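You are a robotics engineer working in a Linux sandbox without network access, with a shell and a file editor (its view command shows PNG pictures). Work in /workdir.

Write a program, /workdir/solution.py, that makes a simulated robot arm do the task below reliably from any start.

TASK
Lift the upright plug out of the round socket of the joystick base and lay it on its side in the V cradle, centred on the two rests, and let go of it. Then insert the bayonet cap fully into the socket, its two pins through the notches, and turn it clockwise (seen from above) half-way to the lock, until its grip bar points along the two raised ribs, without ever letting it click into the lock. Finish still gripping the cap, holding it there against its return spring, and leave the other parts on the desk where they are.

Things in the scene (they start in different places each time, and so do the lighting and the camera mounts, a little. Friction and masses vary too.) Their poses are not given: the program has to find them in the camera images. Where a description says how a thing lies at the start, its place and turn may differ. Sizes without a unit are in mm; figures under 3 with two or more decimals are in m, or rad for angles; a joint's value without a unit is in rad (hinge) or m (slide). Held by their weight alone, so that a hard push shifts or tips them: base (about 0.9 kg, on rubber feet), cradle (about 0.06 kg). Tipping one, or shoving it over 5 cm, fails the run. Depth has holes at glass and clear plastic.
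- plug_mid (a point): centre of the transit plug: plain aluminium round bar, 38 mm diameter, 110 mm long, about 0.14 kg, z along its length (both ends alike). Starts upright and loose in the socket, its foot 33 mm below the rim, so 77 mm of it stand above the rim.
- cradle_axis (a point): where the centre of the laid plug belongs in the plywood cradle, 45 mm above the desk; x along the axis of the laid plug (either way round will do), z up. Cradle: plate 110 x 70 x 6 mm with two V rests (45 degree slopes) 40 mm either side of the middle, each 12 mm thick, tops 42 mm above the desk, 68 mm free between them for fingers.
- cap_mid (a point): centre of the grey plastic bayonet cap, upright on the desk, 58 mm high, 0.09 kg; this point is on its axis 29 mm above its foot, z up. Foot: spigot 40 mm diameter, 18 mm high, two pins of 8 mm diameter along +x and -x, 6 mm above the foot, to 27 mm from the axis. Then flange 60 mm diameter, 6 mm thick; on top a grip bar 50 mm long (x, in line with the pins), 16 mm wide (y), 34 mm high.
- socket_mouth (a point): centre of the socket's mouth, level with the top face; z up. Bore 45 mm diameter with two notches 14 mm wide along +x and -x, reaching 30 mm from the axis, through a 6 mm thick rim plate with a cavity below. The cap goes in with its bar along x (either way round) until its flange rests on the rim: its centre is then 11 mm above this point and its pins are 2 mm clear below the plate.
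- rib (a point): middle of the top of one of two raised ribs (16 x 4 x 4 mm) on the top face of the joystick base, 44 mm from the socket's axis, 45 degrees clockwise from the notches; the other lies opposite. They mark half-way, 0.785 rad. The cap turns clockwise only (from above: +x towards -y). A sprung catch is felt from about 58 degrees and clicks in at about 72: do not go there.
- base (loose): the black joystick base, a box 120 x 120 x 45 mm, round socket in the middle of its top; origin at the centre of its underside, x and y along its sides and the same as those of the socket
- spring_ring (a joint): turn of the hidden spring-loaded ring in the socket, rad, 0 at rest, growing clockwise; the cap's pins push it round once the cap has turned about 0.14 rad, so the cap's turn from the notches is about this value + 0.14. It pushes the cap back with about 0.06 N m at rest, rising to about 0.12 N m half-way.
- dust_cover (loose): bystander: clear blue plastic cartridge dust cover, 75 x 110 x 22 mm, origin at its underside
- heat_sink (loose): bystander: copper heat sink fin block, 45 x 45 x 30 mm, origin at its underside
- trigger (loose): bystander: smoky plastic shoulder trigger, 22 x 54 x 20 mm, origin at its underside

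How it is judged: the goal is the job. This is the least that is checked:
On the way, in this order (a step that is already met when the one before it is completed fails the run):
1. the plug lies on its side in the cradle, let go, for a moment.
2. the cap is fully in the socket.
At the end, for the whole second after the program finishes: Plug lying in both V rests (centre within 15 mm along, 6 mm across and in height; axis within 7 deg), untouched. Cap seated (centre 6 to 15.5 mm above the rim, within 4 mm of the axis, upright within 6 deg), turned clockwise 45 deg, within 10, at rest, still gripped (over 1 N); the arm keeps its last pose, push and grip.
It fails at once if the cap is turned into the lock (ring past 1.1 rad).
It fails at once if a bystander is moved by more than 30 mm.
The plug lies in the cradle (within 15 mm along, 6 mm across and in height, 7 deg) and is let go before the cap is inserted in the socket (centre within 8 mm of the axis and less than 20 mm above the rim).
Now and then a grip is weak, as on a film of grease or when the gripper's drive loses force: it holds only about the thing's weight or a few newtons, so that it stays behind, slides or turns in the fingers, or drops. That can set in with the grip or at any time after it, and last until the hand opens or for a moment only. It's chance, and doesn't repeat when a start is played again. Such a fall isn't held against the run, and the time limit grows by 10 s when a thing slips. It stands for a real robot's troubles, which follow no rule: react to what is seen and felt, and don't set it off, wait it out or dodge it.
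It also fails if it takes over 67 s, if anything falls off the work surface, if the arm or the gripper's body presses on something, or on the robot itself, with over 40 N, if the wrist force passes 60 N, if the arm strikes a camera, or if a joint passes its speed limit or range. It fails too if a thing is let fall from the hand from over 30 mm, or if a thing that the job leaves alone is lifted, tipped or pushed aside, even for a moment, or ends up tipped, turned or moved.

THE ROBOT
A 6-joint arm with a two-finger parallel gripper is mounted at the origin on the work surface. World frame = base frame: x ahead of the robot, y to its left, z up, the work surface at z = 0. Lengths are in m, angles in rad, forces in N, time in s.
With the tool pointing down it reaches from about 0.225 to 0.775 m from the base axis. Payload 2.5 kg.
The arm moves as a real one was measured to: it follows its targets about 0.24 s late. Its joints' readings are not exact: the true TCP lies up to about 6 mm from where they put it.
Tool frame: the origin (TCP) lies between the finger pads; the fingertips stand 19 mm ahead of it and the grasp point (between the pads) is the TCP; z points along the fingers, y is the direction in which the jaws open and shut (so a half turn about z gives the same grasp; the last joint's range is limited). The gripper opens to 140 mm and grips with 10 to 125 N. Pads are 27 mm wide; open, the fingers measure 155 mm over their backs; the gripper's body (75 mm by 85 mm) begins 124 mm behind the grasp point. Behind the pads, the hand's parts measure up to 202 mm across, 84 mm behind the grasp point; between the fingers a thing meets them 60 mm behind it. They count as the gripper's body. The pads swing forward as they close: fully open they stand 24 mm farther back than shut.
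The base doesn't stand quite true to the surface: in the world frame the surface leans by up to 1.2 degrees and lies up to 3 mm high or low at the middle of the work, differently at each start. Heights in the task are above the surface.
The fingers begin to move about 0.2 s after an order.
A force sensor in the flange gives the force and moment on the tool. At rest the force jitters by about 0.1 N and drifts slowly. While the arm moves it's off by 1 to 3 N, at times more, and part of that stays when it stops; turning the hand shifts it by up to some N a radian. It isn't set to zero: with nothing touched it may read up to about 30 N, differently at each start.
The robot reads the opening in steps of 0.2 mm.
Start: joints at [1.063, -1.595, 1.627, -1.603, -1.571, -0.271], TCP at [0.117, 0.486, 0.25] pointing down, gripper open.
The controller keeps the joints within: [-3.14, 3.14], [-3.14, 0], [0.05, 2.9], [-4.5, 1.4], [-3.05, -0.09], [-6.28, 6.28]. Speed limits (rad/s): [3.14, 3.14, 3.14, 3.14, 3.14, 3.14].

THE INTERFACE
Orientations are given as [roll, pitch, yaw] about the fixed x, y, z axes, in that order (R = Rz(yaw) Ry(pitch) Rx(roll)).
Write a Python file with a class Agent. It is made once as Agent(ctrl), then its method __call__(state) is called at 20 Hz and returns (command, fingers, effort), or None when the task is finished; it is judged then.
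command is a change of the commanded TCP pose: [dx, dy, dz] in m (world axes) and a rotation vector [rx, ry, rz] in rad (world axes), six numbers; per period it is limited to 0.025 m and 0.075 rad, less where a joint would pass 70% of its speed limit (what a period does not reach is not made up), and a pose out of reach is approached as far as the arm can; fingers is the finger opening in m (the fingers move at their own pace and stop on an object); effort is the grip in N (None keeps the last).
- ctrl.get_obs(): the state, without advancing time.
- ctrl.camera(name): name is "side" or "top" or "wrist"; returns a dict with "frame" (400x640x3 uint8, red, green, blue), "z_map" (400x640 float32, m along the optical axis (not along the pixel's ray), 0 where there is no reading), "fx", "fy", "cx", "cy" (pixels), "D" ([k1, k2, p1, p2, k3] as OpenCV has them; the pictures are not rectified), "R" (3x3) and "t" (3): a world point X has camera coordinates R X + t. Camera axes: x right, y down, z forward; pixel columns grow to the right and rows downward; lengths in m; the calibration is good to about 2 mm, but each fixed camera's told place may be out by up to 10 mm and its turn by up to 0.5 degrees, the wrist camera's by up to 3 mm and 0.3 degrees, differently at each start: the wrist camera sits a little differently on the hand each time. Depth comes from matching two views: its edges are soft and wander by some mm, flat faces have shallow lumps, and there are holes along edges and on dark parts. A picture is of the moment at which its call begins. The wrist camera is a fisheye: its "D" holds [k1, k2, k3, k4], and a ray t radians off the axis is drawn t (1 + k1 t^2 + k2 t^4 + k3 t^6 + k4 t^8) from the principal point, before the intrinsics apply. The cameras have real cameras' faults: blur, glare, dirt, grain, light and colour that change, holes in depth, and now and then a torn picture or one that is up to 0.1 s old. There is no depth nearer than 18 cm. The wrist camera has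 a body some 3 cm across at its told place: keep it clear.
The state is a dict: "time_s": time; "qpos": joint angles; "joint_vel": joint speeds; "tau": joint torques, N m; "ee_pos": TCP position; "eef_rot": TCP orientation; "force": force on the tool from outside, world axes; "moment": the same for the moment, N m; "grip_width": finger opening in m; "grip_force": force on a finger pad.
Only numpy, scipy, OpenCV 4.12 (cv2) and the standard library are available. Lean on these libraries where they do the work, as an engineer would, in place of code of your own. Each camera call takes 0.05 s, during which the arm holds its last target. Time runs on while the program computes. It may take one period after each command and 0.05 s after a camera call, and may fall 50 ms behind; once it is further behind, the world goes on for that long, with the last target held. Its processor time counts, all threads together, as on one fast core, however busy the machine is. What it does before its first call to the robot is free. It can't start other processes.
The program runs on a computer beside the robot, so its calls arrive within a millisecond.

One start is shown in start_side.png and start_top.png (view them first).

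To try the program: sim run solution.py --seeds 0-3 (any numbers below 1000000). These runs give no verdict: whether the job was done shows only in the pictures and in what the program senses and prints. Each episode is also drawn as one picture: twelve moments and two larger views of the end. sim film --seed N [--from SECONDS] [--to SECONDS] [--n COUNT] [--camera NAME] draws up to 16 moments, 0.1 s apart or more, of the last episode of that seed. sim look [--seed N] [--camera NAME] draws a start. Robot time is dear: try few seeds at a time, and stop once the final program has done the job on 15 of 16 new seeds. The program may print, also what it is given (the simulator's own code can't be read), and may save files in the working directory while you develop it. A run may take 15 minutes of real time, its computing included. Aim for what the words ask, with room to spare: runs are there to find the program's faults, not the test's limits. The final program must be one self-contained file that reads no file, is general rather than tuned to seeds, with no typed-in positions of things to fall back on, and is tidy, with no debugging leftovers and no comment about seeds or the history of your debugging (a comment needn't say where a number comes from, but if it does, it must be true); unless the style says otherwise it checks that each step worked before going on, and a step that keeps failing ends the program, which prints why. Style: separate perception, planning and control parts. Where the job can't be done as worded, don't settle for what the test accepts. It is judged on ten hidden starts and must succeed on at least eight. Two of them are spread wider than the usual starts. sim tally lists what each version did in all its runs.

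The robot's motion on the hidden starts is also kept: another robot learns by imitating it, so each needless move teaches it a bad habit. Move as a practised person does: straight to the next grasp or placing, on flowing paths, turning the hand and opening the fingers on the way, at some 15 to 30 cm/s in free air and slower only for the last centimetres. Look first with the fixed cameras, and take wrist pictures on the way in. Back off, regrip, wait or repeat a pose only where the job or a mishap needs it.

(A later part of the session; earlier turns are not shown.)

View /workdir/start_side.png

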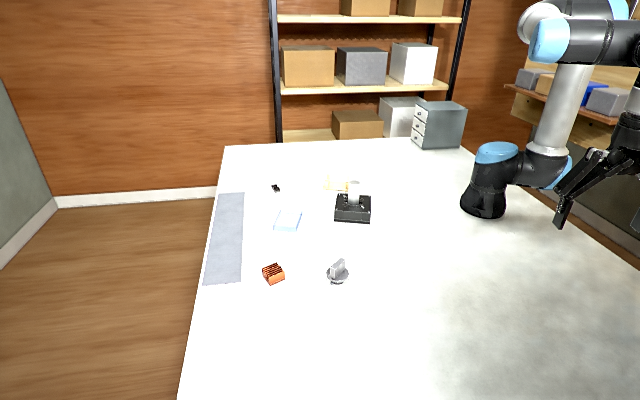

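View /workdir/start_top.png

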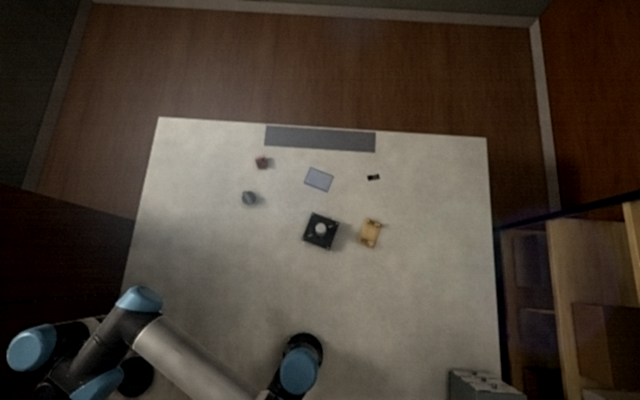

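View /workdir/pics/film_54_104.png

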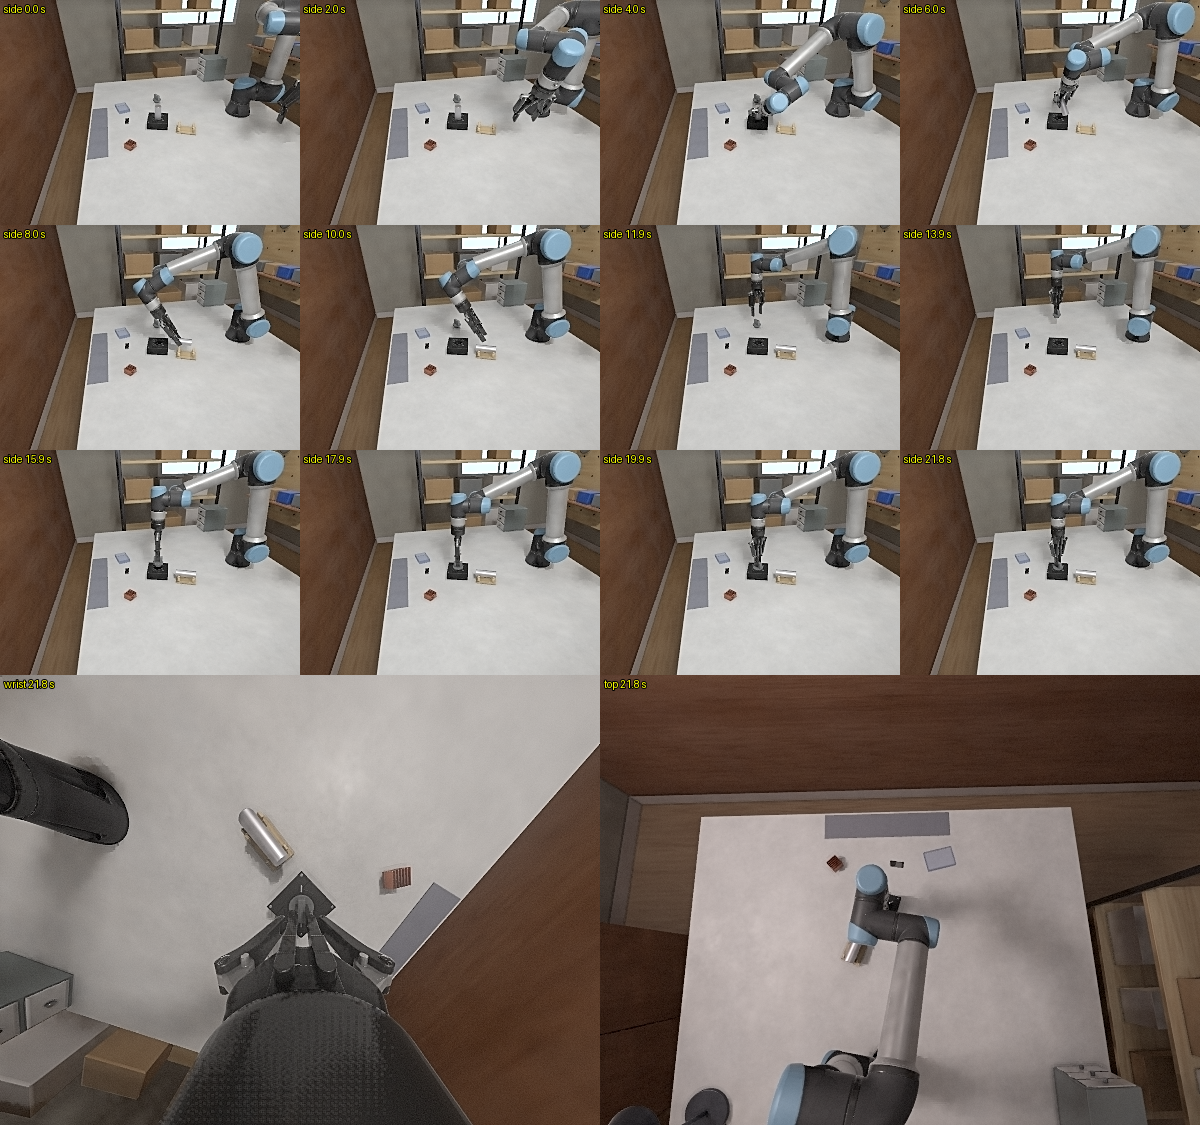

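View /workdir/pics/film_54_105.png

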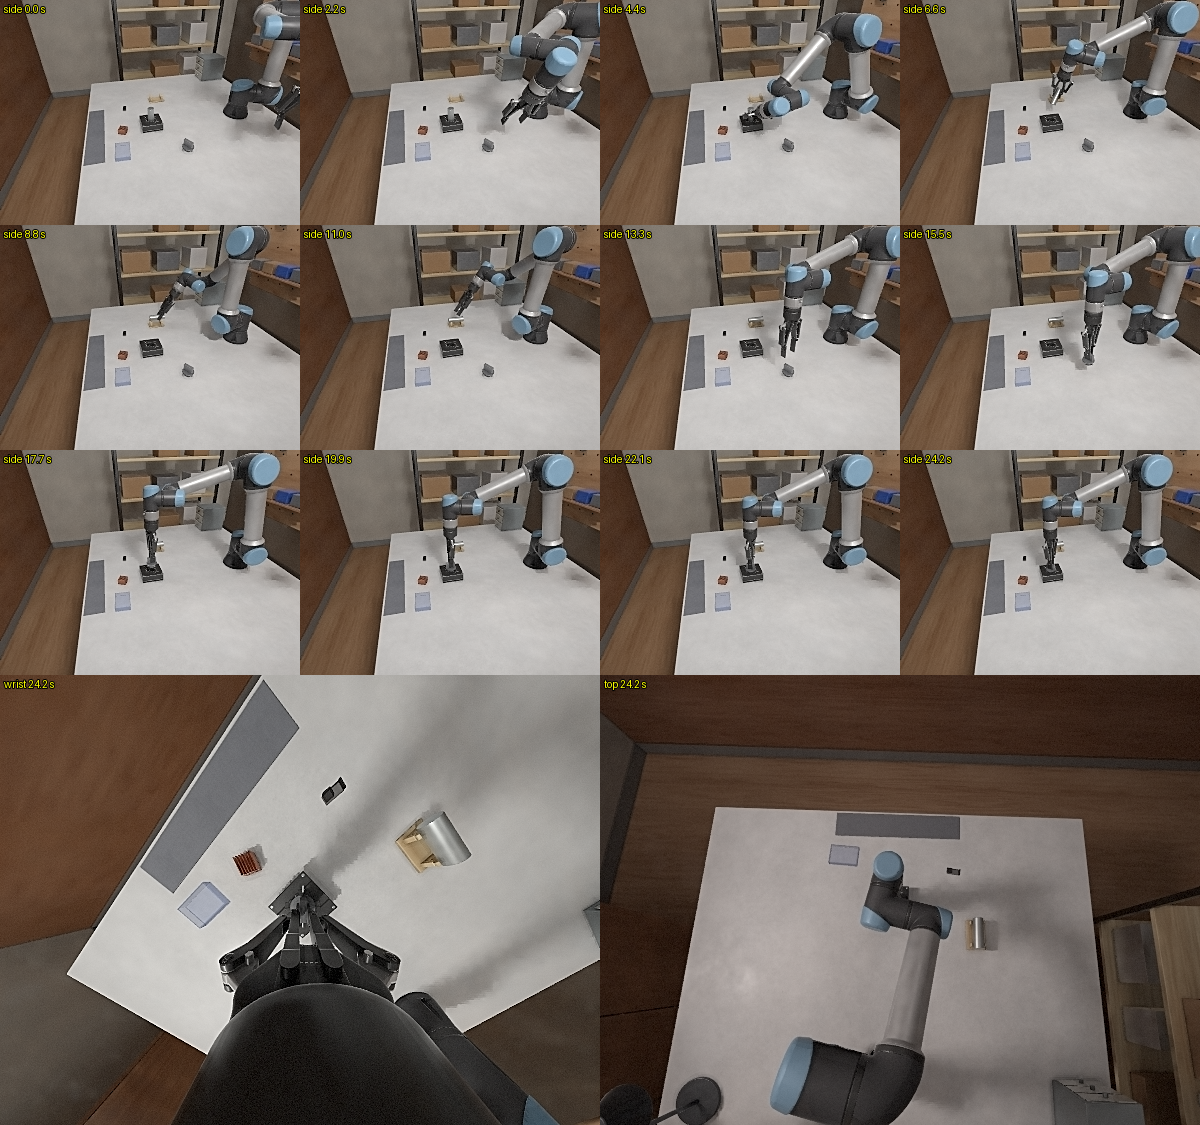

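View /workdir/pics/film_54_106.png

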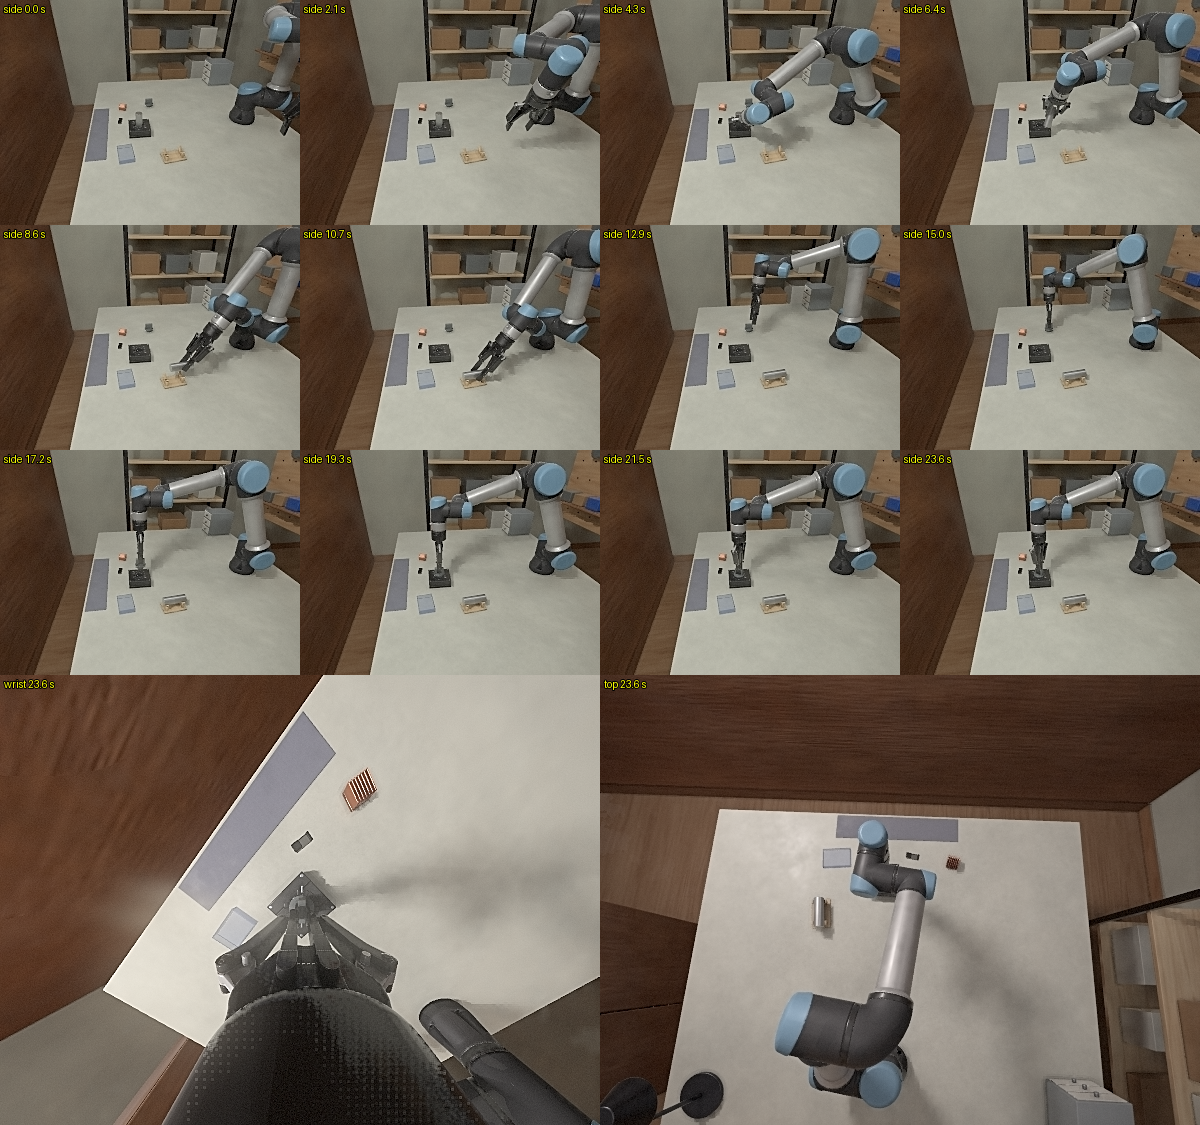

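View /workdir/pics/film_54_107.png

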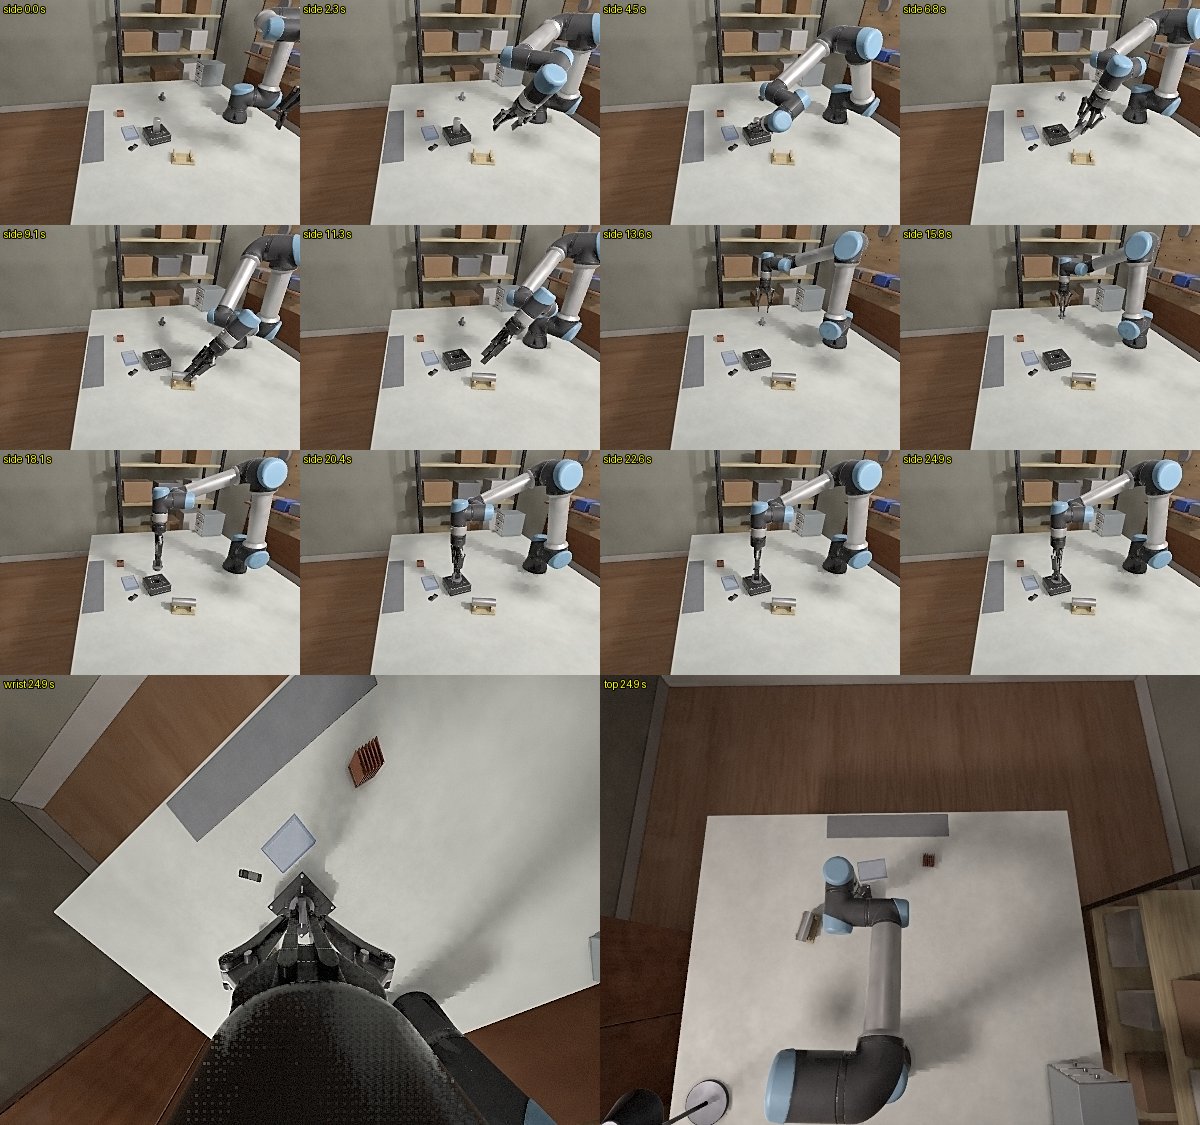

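```bash
cd /workdir && sim run solution.py --seeds 108-111
```

```text
seed 108: ran (23.59 s, 0.39 s of it while the program computed)
  peaks (forces smoothed over 0.04 s; joint_speed as a share of its limit): {'wrist_N': 19.87, 'joint_speed': 0.35}
  printed:
     10.4 s  the plug lies in the cradle
     20.2 s  the cap is seated
     22.3 s  holding the cap turned 44.6 degrees clockwise, its centre 11.4 mm above the rim
seed 109: ran (23.01 s, 0.41 s of it while the program computed)
  peaks (forces smoothed over 0.04 s; joint_speed as a share of its limit): {'wrist_N': 17.89, 'joint_speed': 0.46}
  printed:
     10.6 s  the plug lies in the cradle
     19.6 s  the cap is seated
     21.7 s  holding the cap turned 45.0 degrees clockwise, its centre 11.0 mm above the rim
seed 110: ran (23.22 s, 0.42 s of it while the program computed)
  peaks (forces smoothed over 0.04 s; joint_speed as a share of its limit): {'wrist_N': 16.34, 'joint_speed': 0.32}
  printed:
     10.5 s  the plug lies in the cradle
     19.8 s  the cap is seated
     21.9 s  holding the cap turned 43.7 degrees clockwise, its centre 11.4 mm above the rim
seed 111: ran (24.39 s, 0.34 s of it while the program computed)
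  peaks (forces smoothed over 0.04 s; joint_speed as a share of its limit): {'wrist_N': 20.85, 'joint_speed': 0.34}
  printed:
      5.1 s  the grip has gone weak
     11.6 s  the plug lies in the cradle
     21.0 s  the cap is seated
     23.1 s  holding the cap turned 44.3 degrees clockwise, its centre 11.1 mm above the rim
seed 108 drawn, picture: /workdir/pics/film_58_108.png
seed 109 drawn, picture: /workdir/pics/film_58_109.png
seed 110 drawn, picture: /workdir/pics/film_58_110.png
seed 111 drawn, picture: /workdir/pics/film_58_111.png
4 run
```

View /workdir/pics/film_58_108.png

View /workdir/pics/film_58_109.png

View /workdir/pics/film_58_110.png

View /workdir/pics/film_58_111.png

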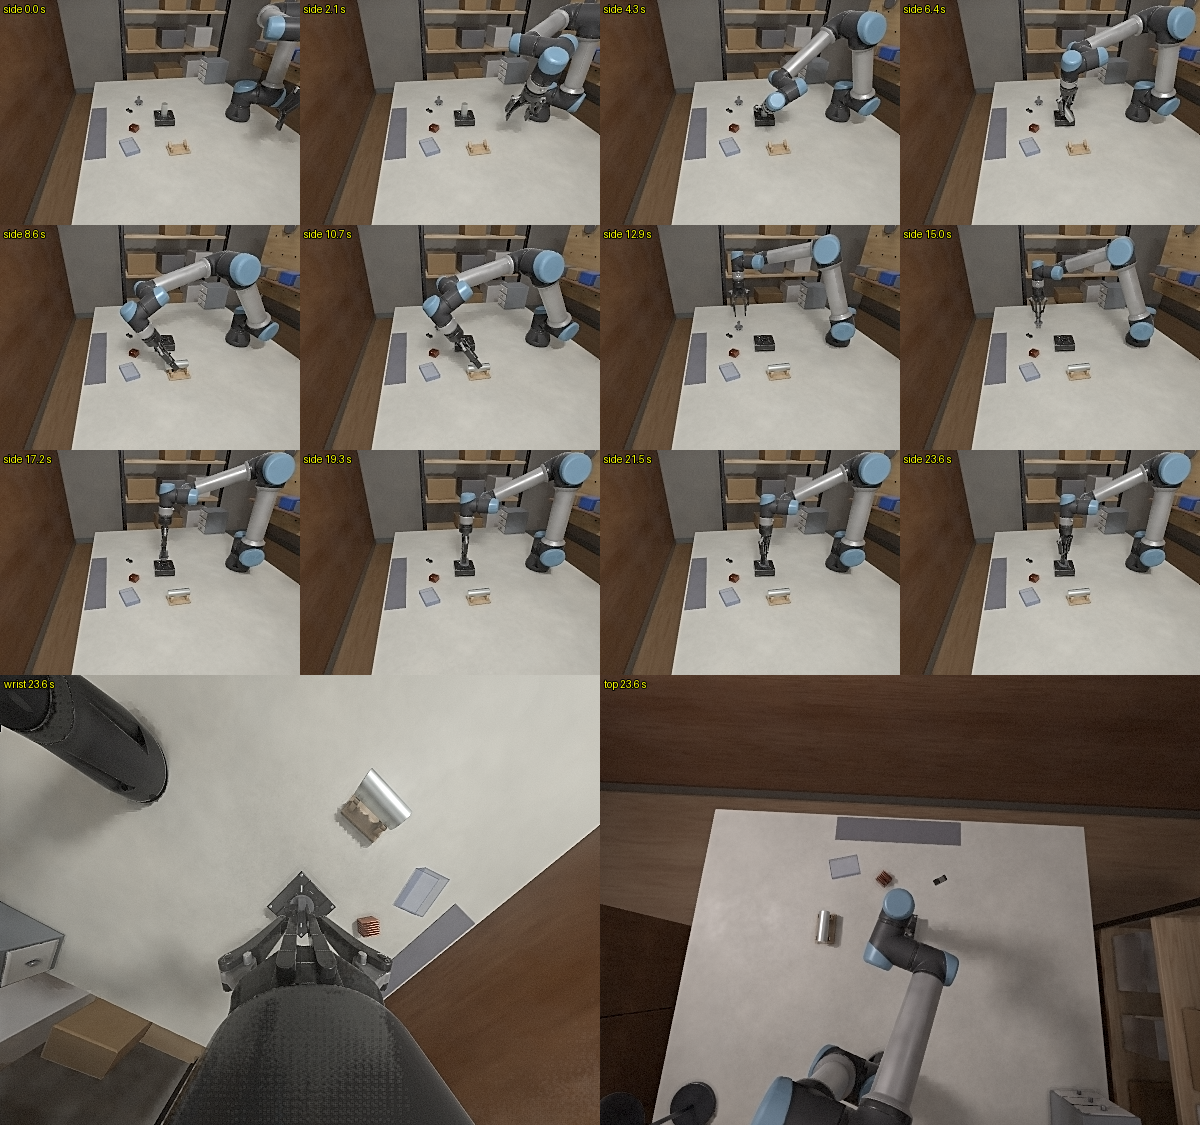

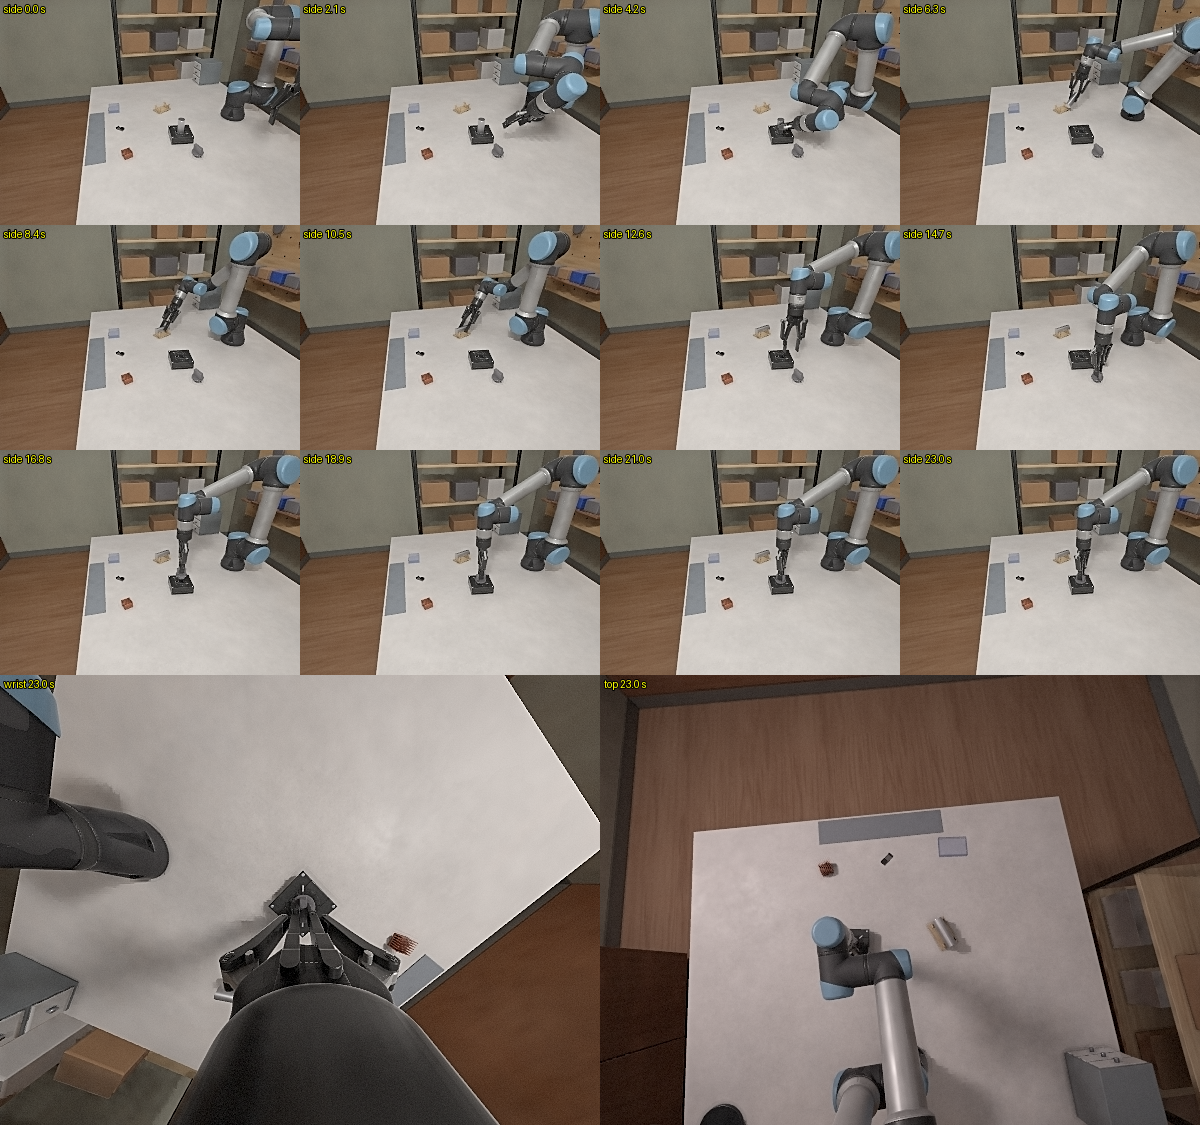

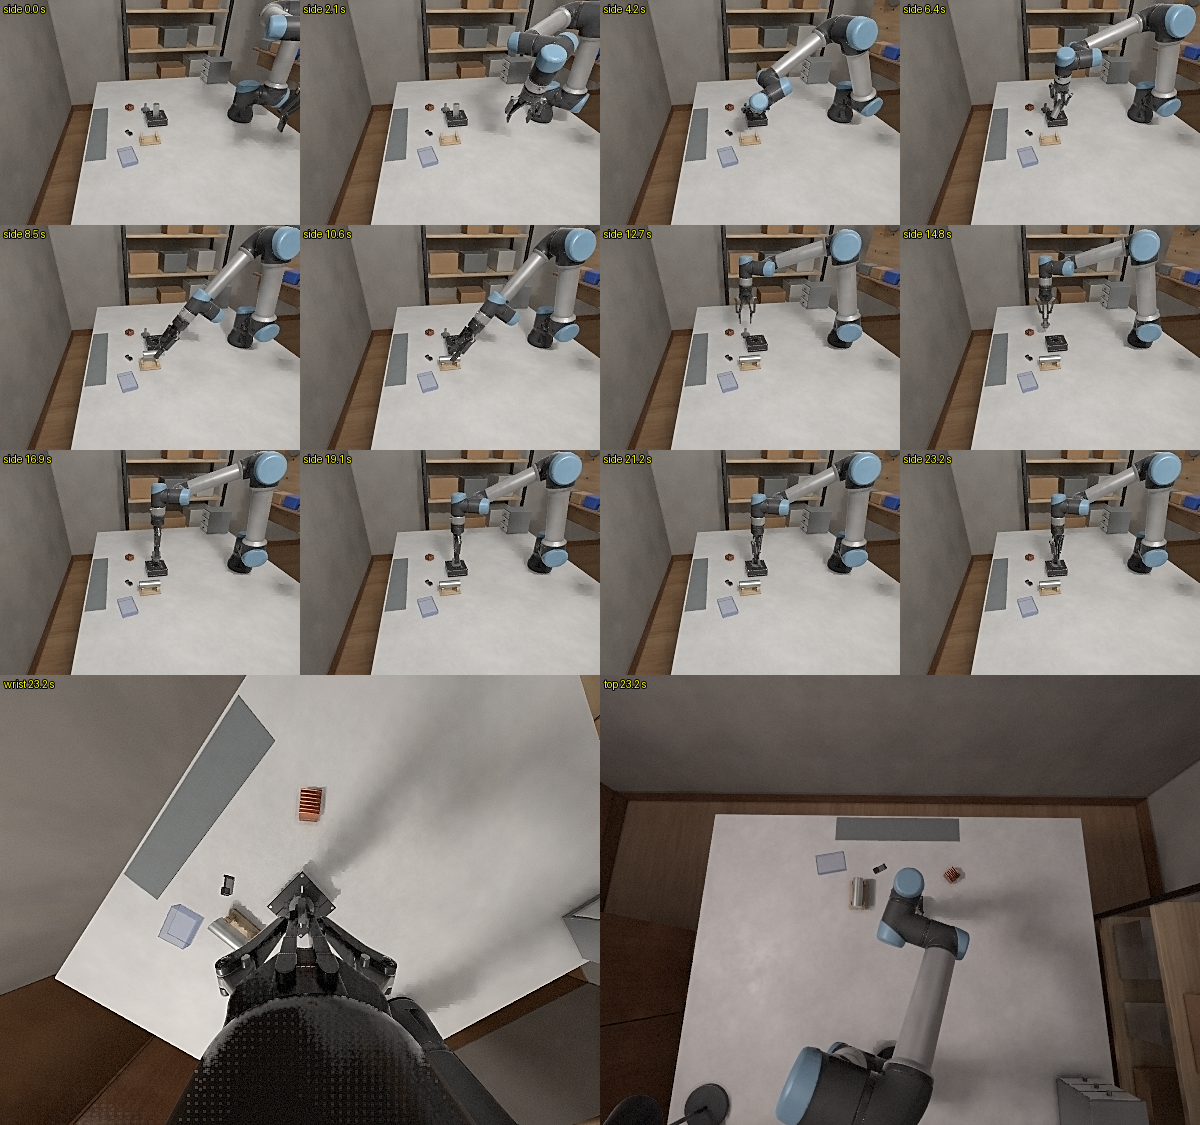

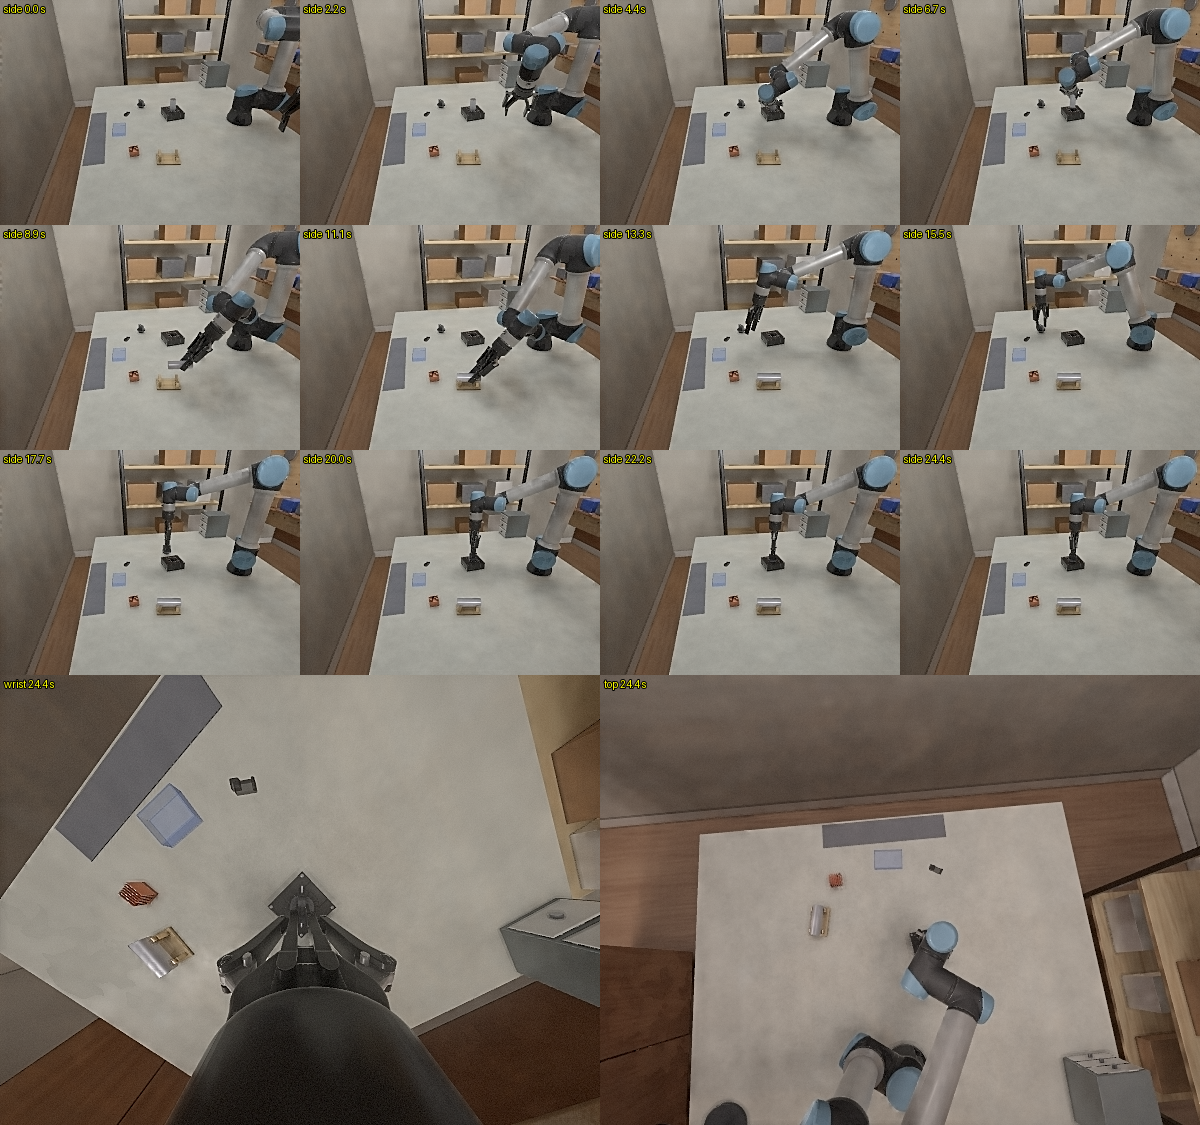

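```bash
cd /workdir && sim run solution.py --seeds 112-115; sim tally | tail -30
```

```text
seed 112: ran (22.12 s, 0.47 s of it while the program computed)
  peaks (forces smoothed over 0.04 s; joint_speed as a share of its limit): {'wrist_N': 18.41, 'joint_speed': 0.29}
  printed:
     10.9 s  the plug lies in the cradle
     18.7 s  the cap is seated
     20.8 s  holding the cap turned 44.9 degrees clockwise, its centre 11.3 mm above the rim
seed 113: ran (24.88 s, 0.28 s of it while the program computed)
  peaks (forces smoothed over 0.04 s; joint_speed as a share of its limit): {'wrist_N': 12.29, 'joint_speed': 0.37}
  printed:
     10.4 s  the plug lies in the cradle
     14.9 s  the grip has gone weak
     21.5 s  the cap is seated
     23.6 s  holding the cap turned 44.9 degrees clockwise, its centre 11.8 mm above the rim
seed 114: ran (23.94 s, 0.44 s of it while the program computed)
  peaks (forces smoothed over 0.04 s; joint_speed as a share of its limit): {'wrist_N': 20.14, 'joint_speed': 0.37}
  printed:
     10.3 s  the plug lies in the cradle
     20.5 s  the cap is seated
     22.6 s  holding the cap turned 45.2 degrees clockwise, its centre 11.4 mm above the rim
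seed 115: ran (23.88 s, 0.43 s of it while the program computed)
  peaks (forces smoothed over 0.04 s; joint_speed as a share of its limit): {'wrist_N': 27.56, 'joint_speed': 0.3}
  printed:
     10.6 s  the plug lies in the cradle
     20.5 s  the cap is seated
     22.6 s  holding the cap turned 45.0 degrees clockwise, its centre 11.7 mm above the rim
seed 112 drawn, picture: /workdir/pics/film_62_112.png
seed 113 drawn, picture: /workdir/pics/film_62_113.png
seed 114 drawn, picture: /workdir/pics/film_62_114.png
seed 115 drawn, picture: /workdir/pics/film_62_115.png
4 run
versions 1-3: 8 runs
version 4, dev/logged.py: 2 runs, on seeds 2-3; peak wrist force 27 N, highest fall 0 mm, largest shift of a thing to be left alone 0 mm
version 5, dev/logged.py: 4 runs, on seeds 4-7; peak wrist force 18 N, highest fall 0 mm, largest shift of a thing to be left alone 0 mm
version 6, dev/faulty.py: 4 runs, on seeds 8-11; peak wrist force 15 N, highest fall 52 mm, largest shift of a thing to be left alone 0 mm
version 7, dev/faulty.py: 4 runs, on seeds 8-11; peak wrist force 16 N, highest fall 71 mm, largest shift of a thing to be left alone 0 mm
version 8, dev/faulty.py: 4 runs, on seeds 11-14; peak wrist force 13 N, highest fall 61 mm, largest shift of a thing to be left alone 0 mm
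version 9, dev/faulty.py: 4 runs, on seeds 15-18; peak wrist force 35 N, highest fall 1 mm, largest shift of a thing to be left alone 0 mm
version 10, dev/faulty.py: 4 runs, on seeds 15-18; peak wrist force 46 N, highest fall 13 mm, largest shift of a thing to be left alone 0 mm
version 11, dev/faulty.py: 2 runs, on seeds 17-18; peak wrist force 24 N, highest fall 0 mm, largest shift of a thing to be left alone 0 mm
version 12, dev/logged.py: 3 runs, on seeds 8-10; peak wrist force 48 N, highest fall 0 mm, largest shift of a thing to be left alone 0 mm
version 13, dev/faulty.py: 4 runs, on seeds 19-22; peak wrist force 21 N, highest fall 33 mm, largest shift of a thing to be left alone 0 mm
version 14, dev/faulty.py: 3 runs, on seeds 19-21; peak wrist force 16 N, highest fall 38 mm, largest shift of a thing to be left alone 12 mm
version 15, solution.py as it stands: 16 runs, on seeds 100-115; peak wrist force 28 N, highest fall 0 mm, largest shift of a thing to be left alone 0 mm
```

View /workdir/pics/film_62_112.png

View /workdir/pics/film_62_113.png

View /workdir/pics/film_62_114.png

View /workdir/pics/film_62_115.png

```bash
cd /workdir && md5sum solution.py; grep -n "gone weak" -B25 -A25 solution.py | head -150
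```

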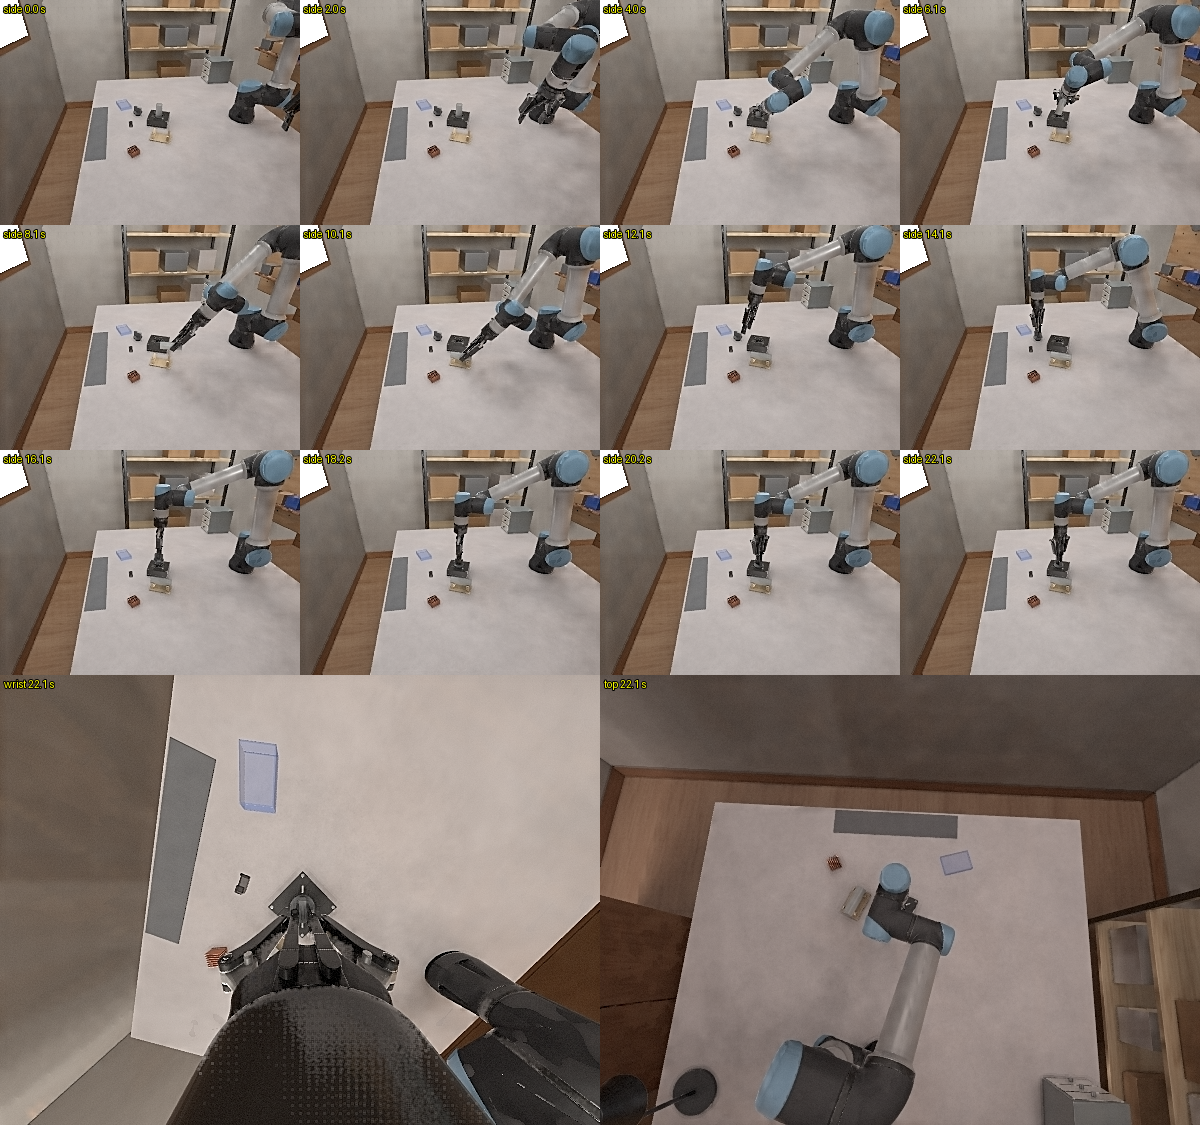

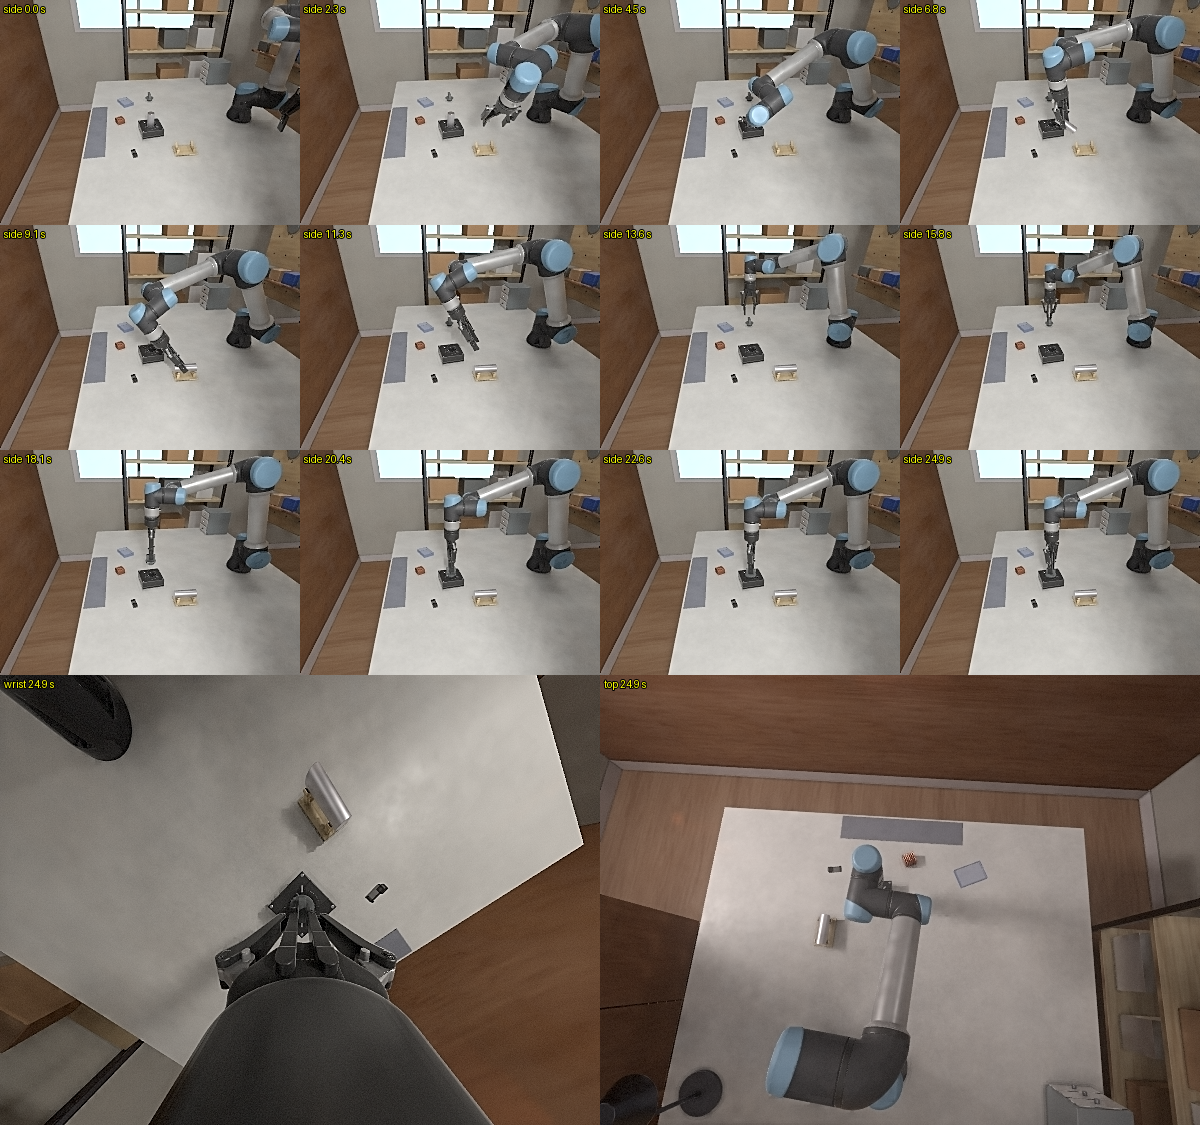

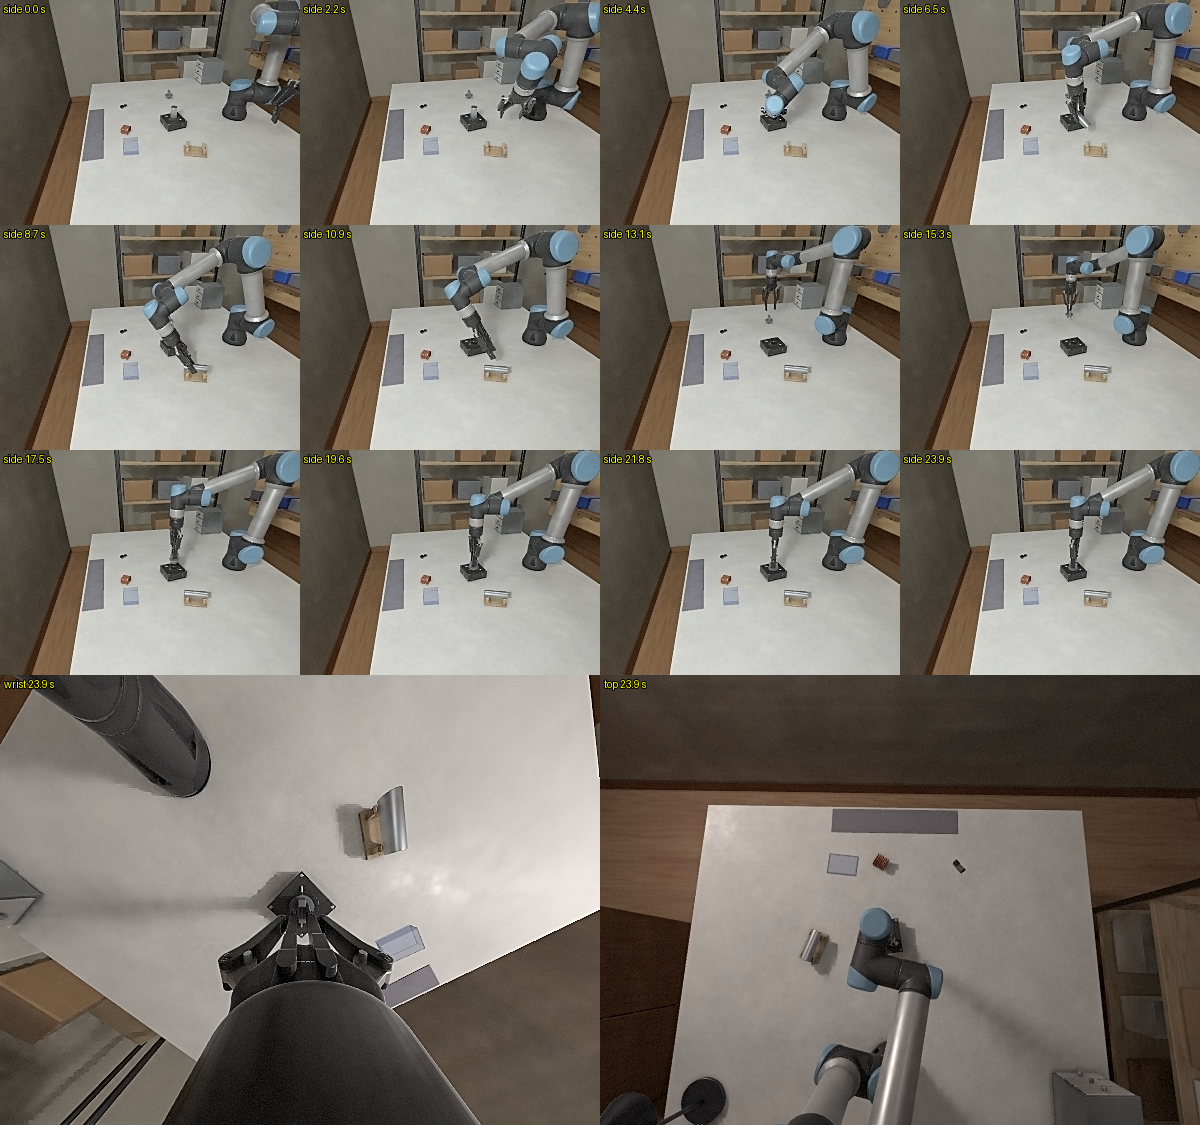

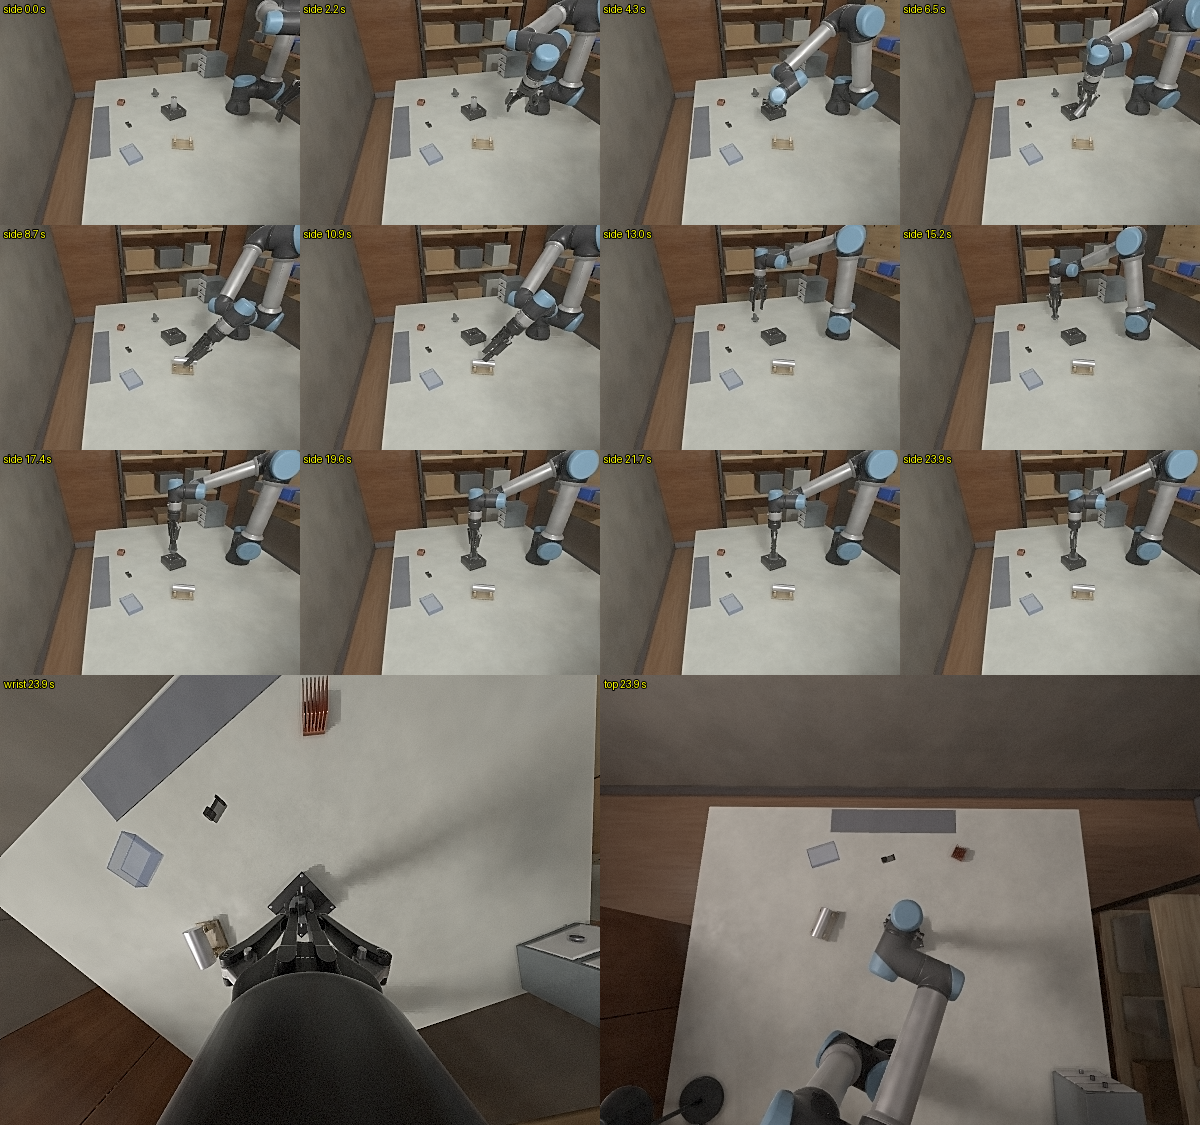

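```text
cd0d5dd5c7ea01826884281ba563927d  solution.py
1097-        return not self.grip_is_weak()
1098-
1099-    def grip_is_weak(self):
1100-        return self.arm.squeeze < 0.3 * self.grip.effort
1101-
1102-    def let_go(self, margin):
1103-        self.scene.expect(self.solid, self.arm.hand @ self.held.pose)
1104-        self.held, self.arm.opening = None, self.grip.width + margin
1105-        yield from self.until(lambda: self.arm.width > self.grip.width + 0.004)
1106-
1107-    def take(self, solid, grip):
1108-        """Grip and lift; grip afresh if the pads go slack before the thing is well off its seat.
1109-
1110-        Returns while still rising, once the thing is free to move sideways.
1111-        """
1112-        arm = self.arm
1113-        start, self.taken_from = arm.goal, arm.goal @ grip.pose
1114-        for _ in range(3):
1115-            if (yield from self.close(solid, grip)):
1116-                stroke = self.lift()
1117-                yield from self.until(lambda: stroke.share > 0.6 or (
1118-                    self.grip_is_weak() and gap(arm.hand, start) < 0.008))
1119-                if stroke.share > 0.6:
1120-                    return
1121-                arm.halt(arm.hand)
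1122:            self.say("the grip has gone weak")
1123-            yield from self.let_go(0.02)
1124-            arm.move(start, 0.08, 0.2)
1125-        raise Mishap("the grip stays weak")
1126-
1127-    def lift(self):
1128-        arm = self.arm
1129-        rise = self.CARRY_HEIGHT + self.solid.reach - self.scene.height(arm.goal @ self.held.pose)
1130-        return arm.move(shifted(arm.goal, self.up() * max(rise, 0)), self.LIFT)
1131-
1132-    def above(self, target, height):
1133-        """The hand pose that holds the thing at a height above its target."""
1134-        return shifted(target @ inverse(self.held.pose), self.up() * height)
1135-
1136-    def carry(self, target, see, hover, stop, seat=None):
1137-        """Carry the held thing over and down to just above its target, watching it on the way.
1138-
1139-        A slanting hand comes in along its fingers, which keeps the target in the camera's view.
1140-        """
1141-        def over():
1142-            hand = self.above(target(), hover)
1143-            return shifted(hand, -1.3 * hover * hand[:3, 2] * (X + Y))
1144-
1145-        travel = self.arm.move(over(), self.TRAVEL)
1146-        yield from self.pause(0.2)
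1147-        for time_left, interval in ((0.9, 0.25), (0.35, 0.1)):
```

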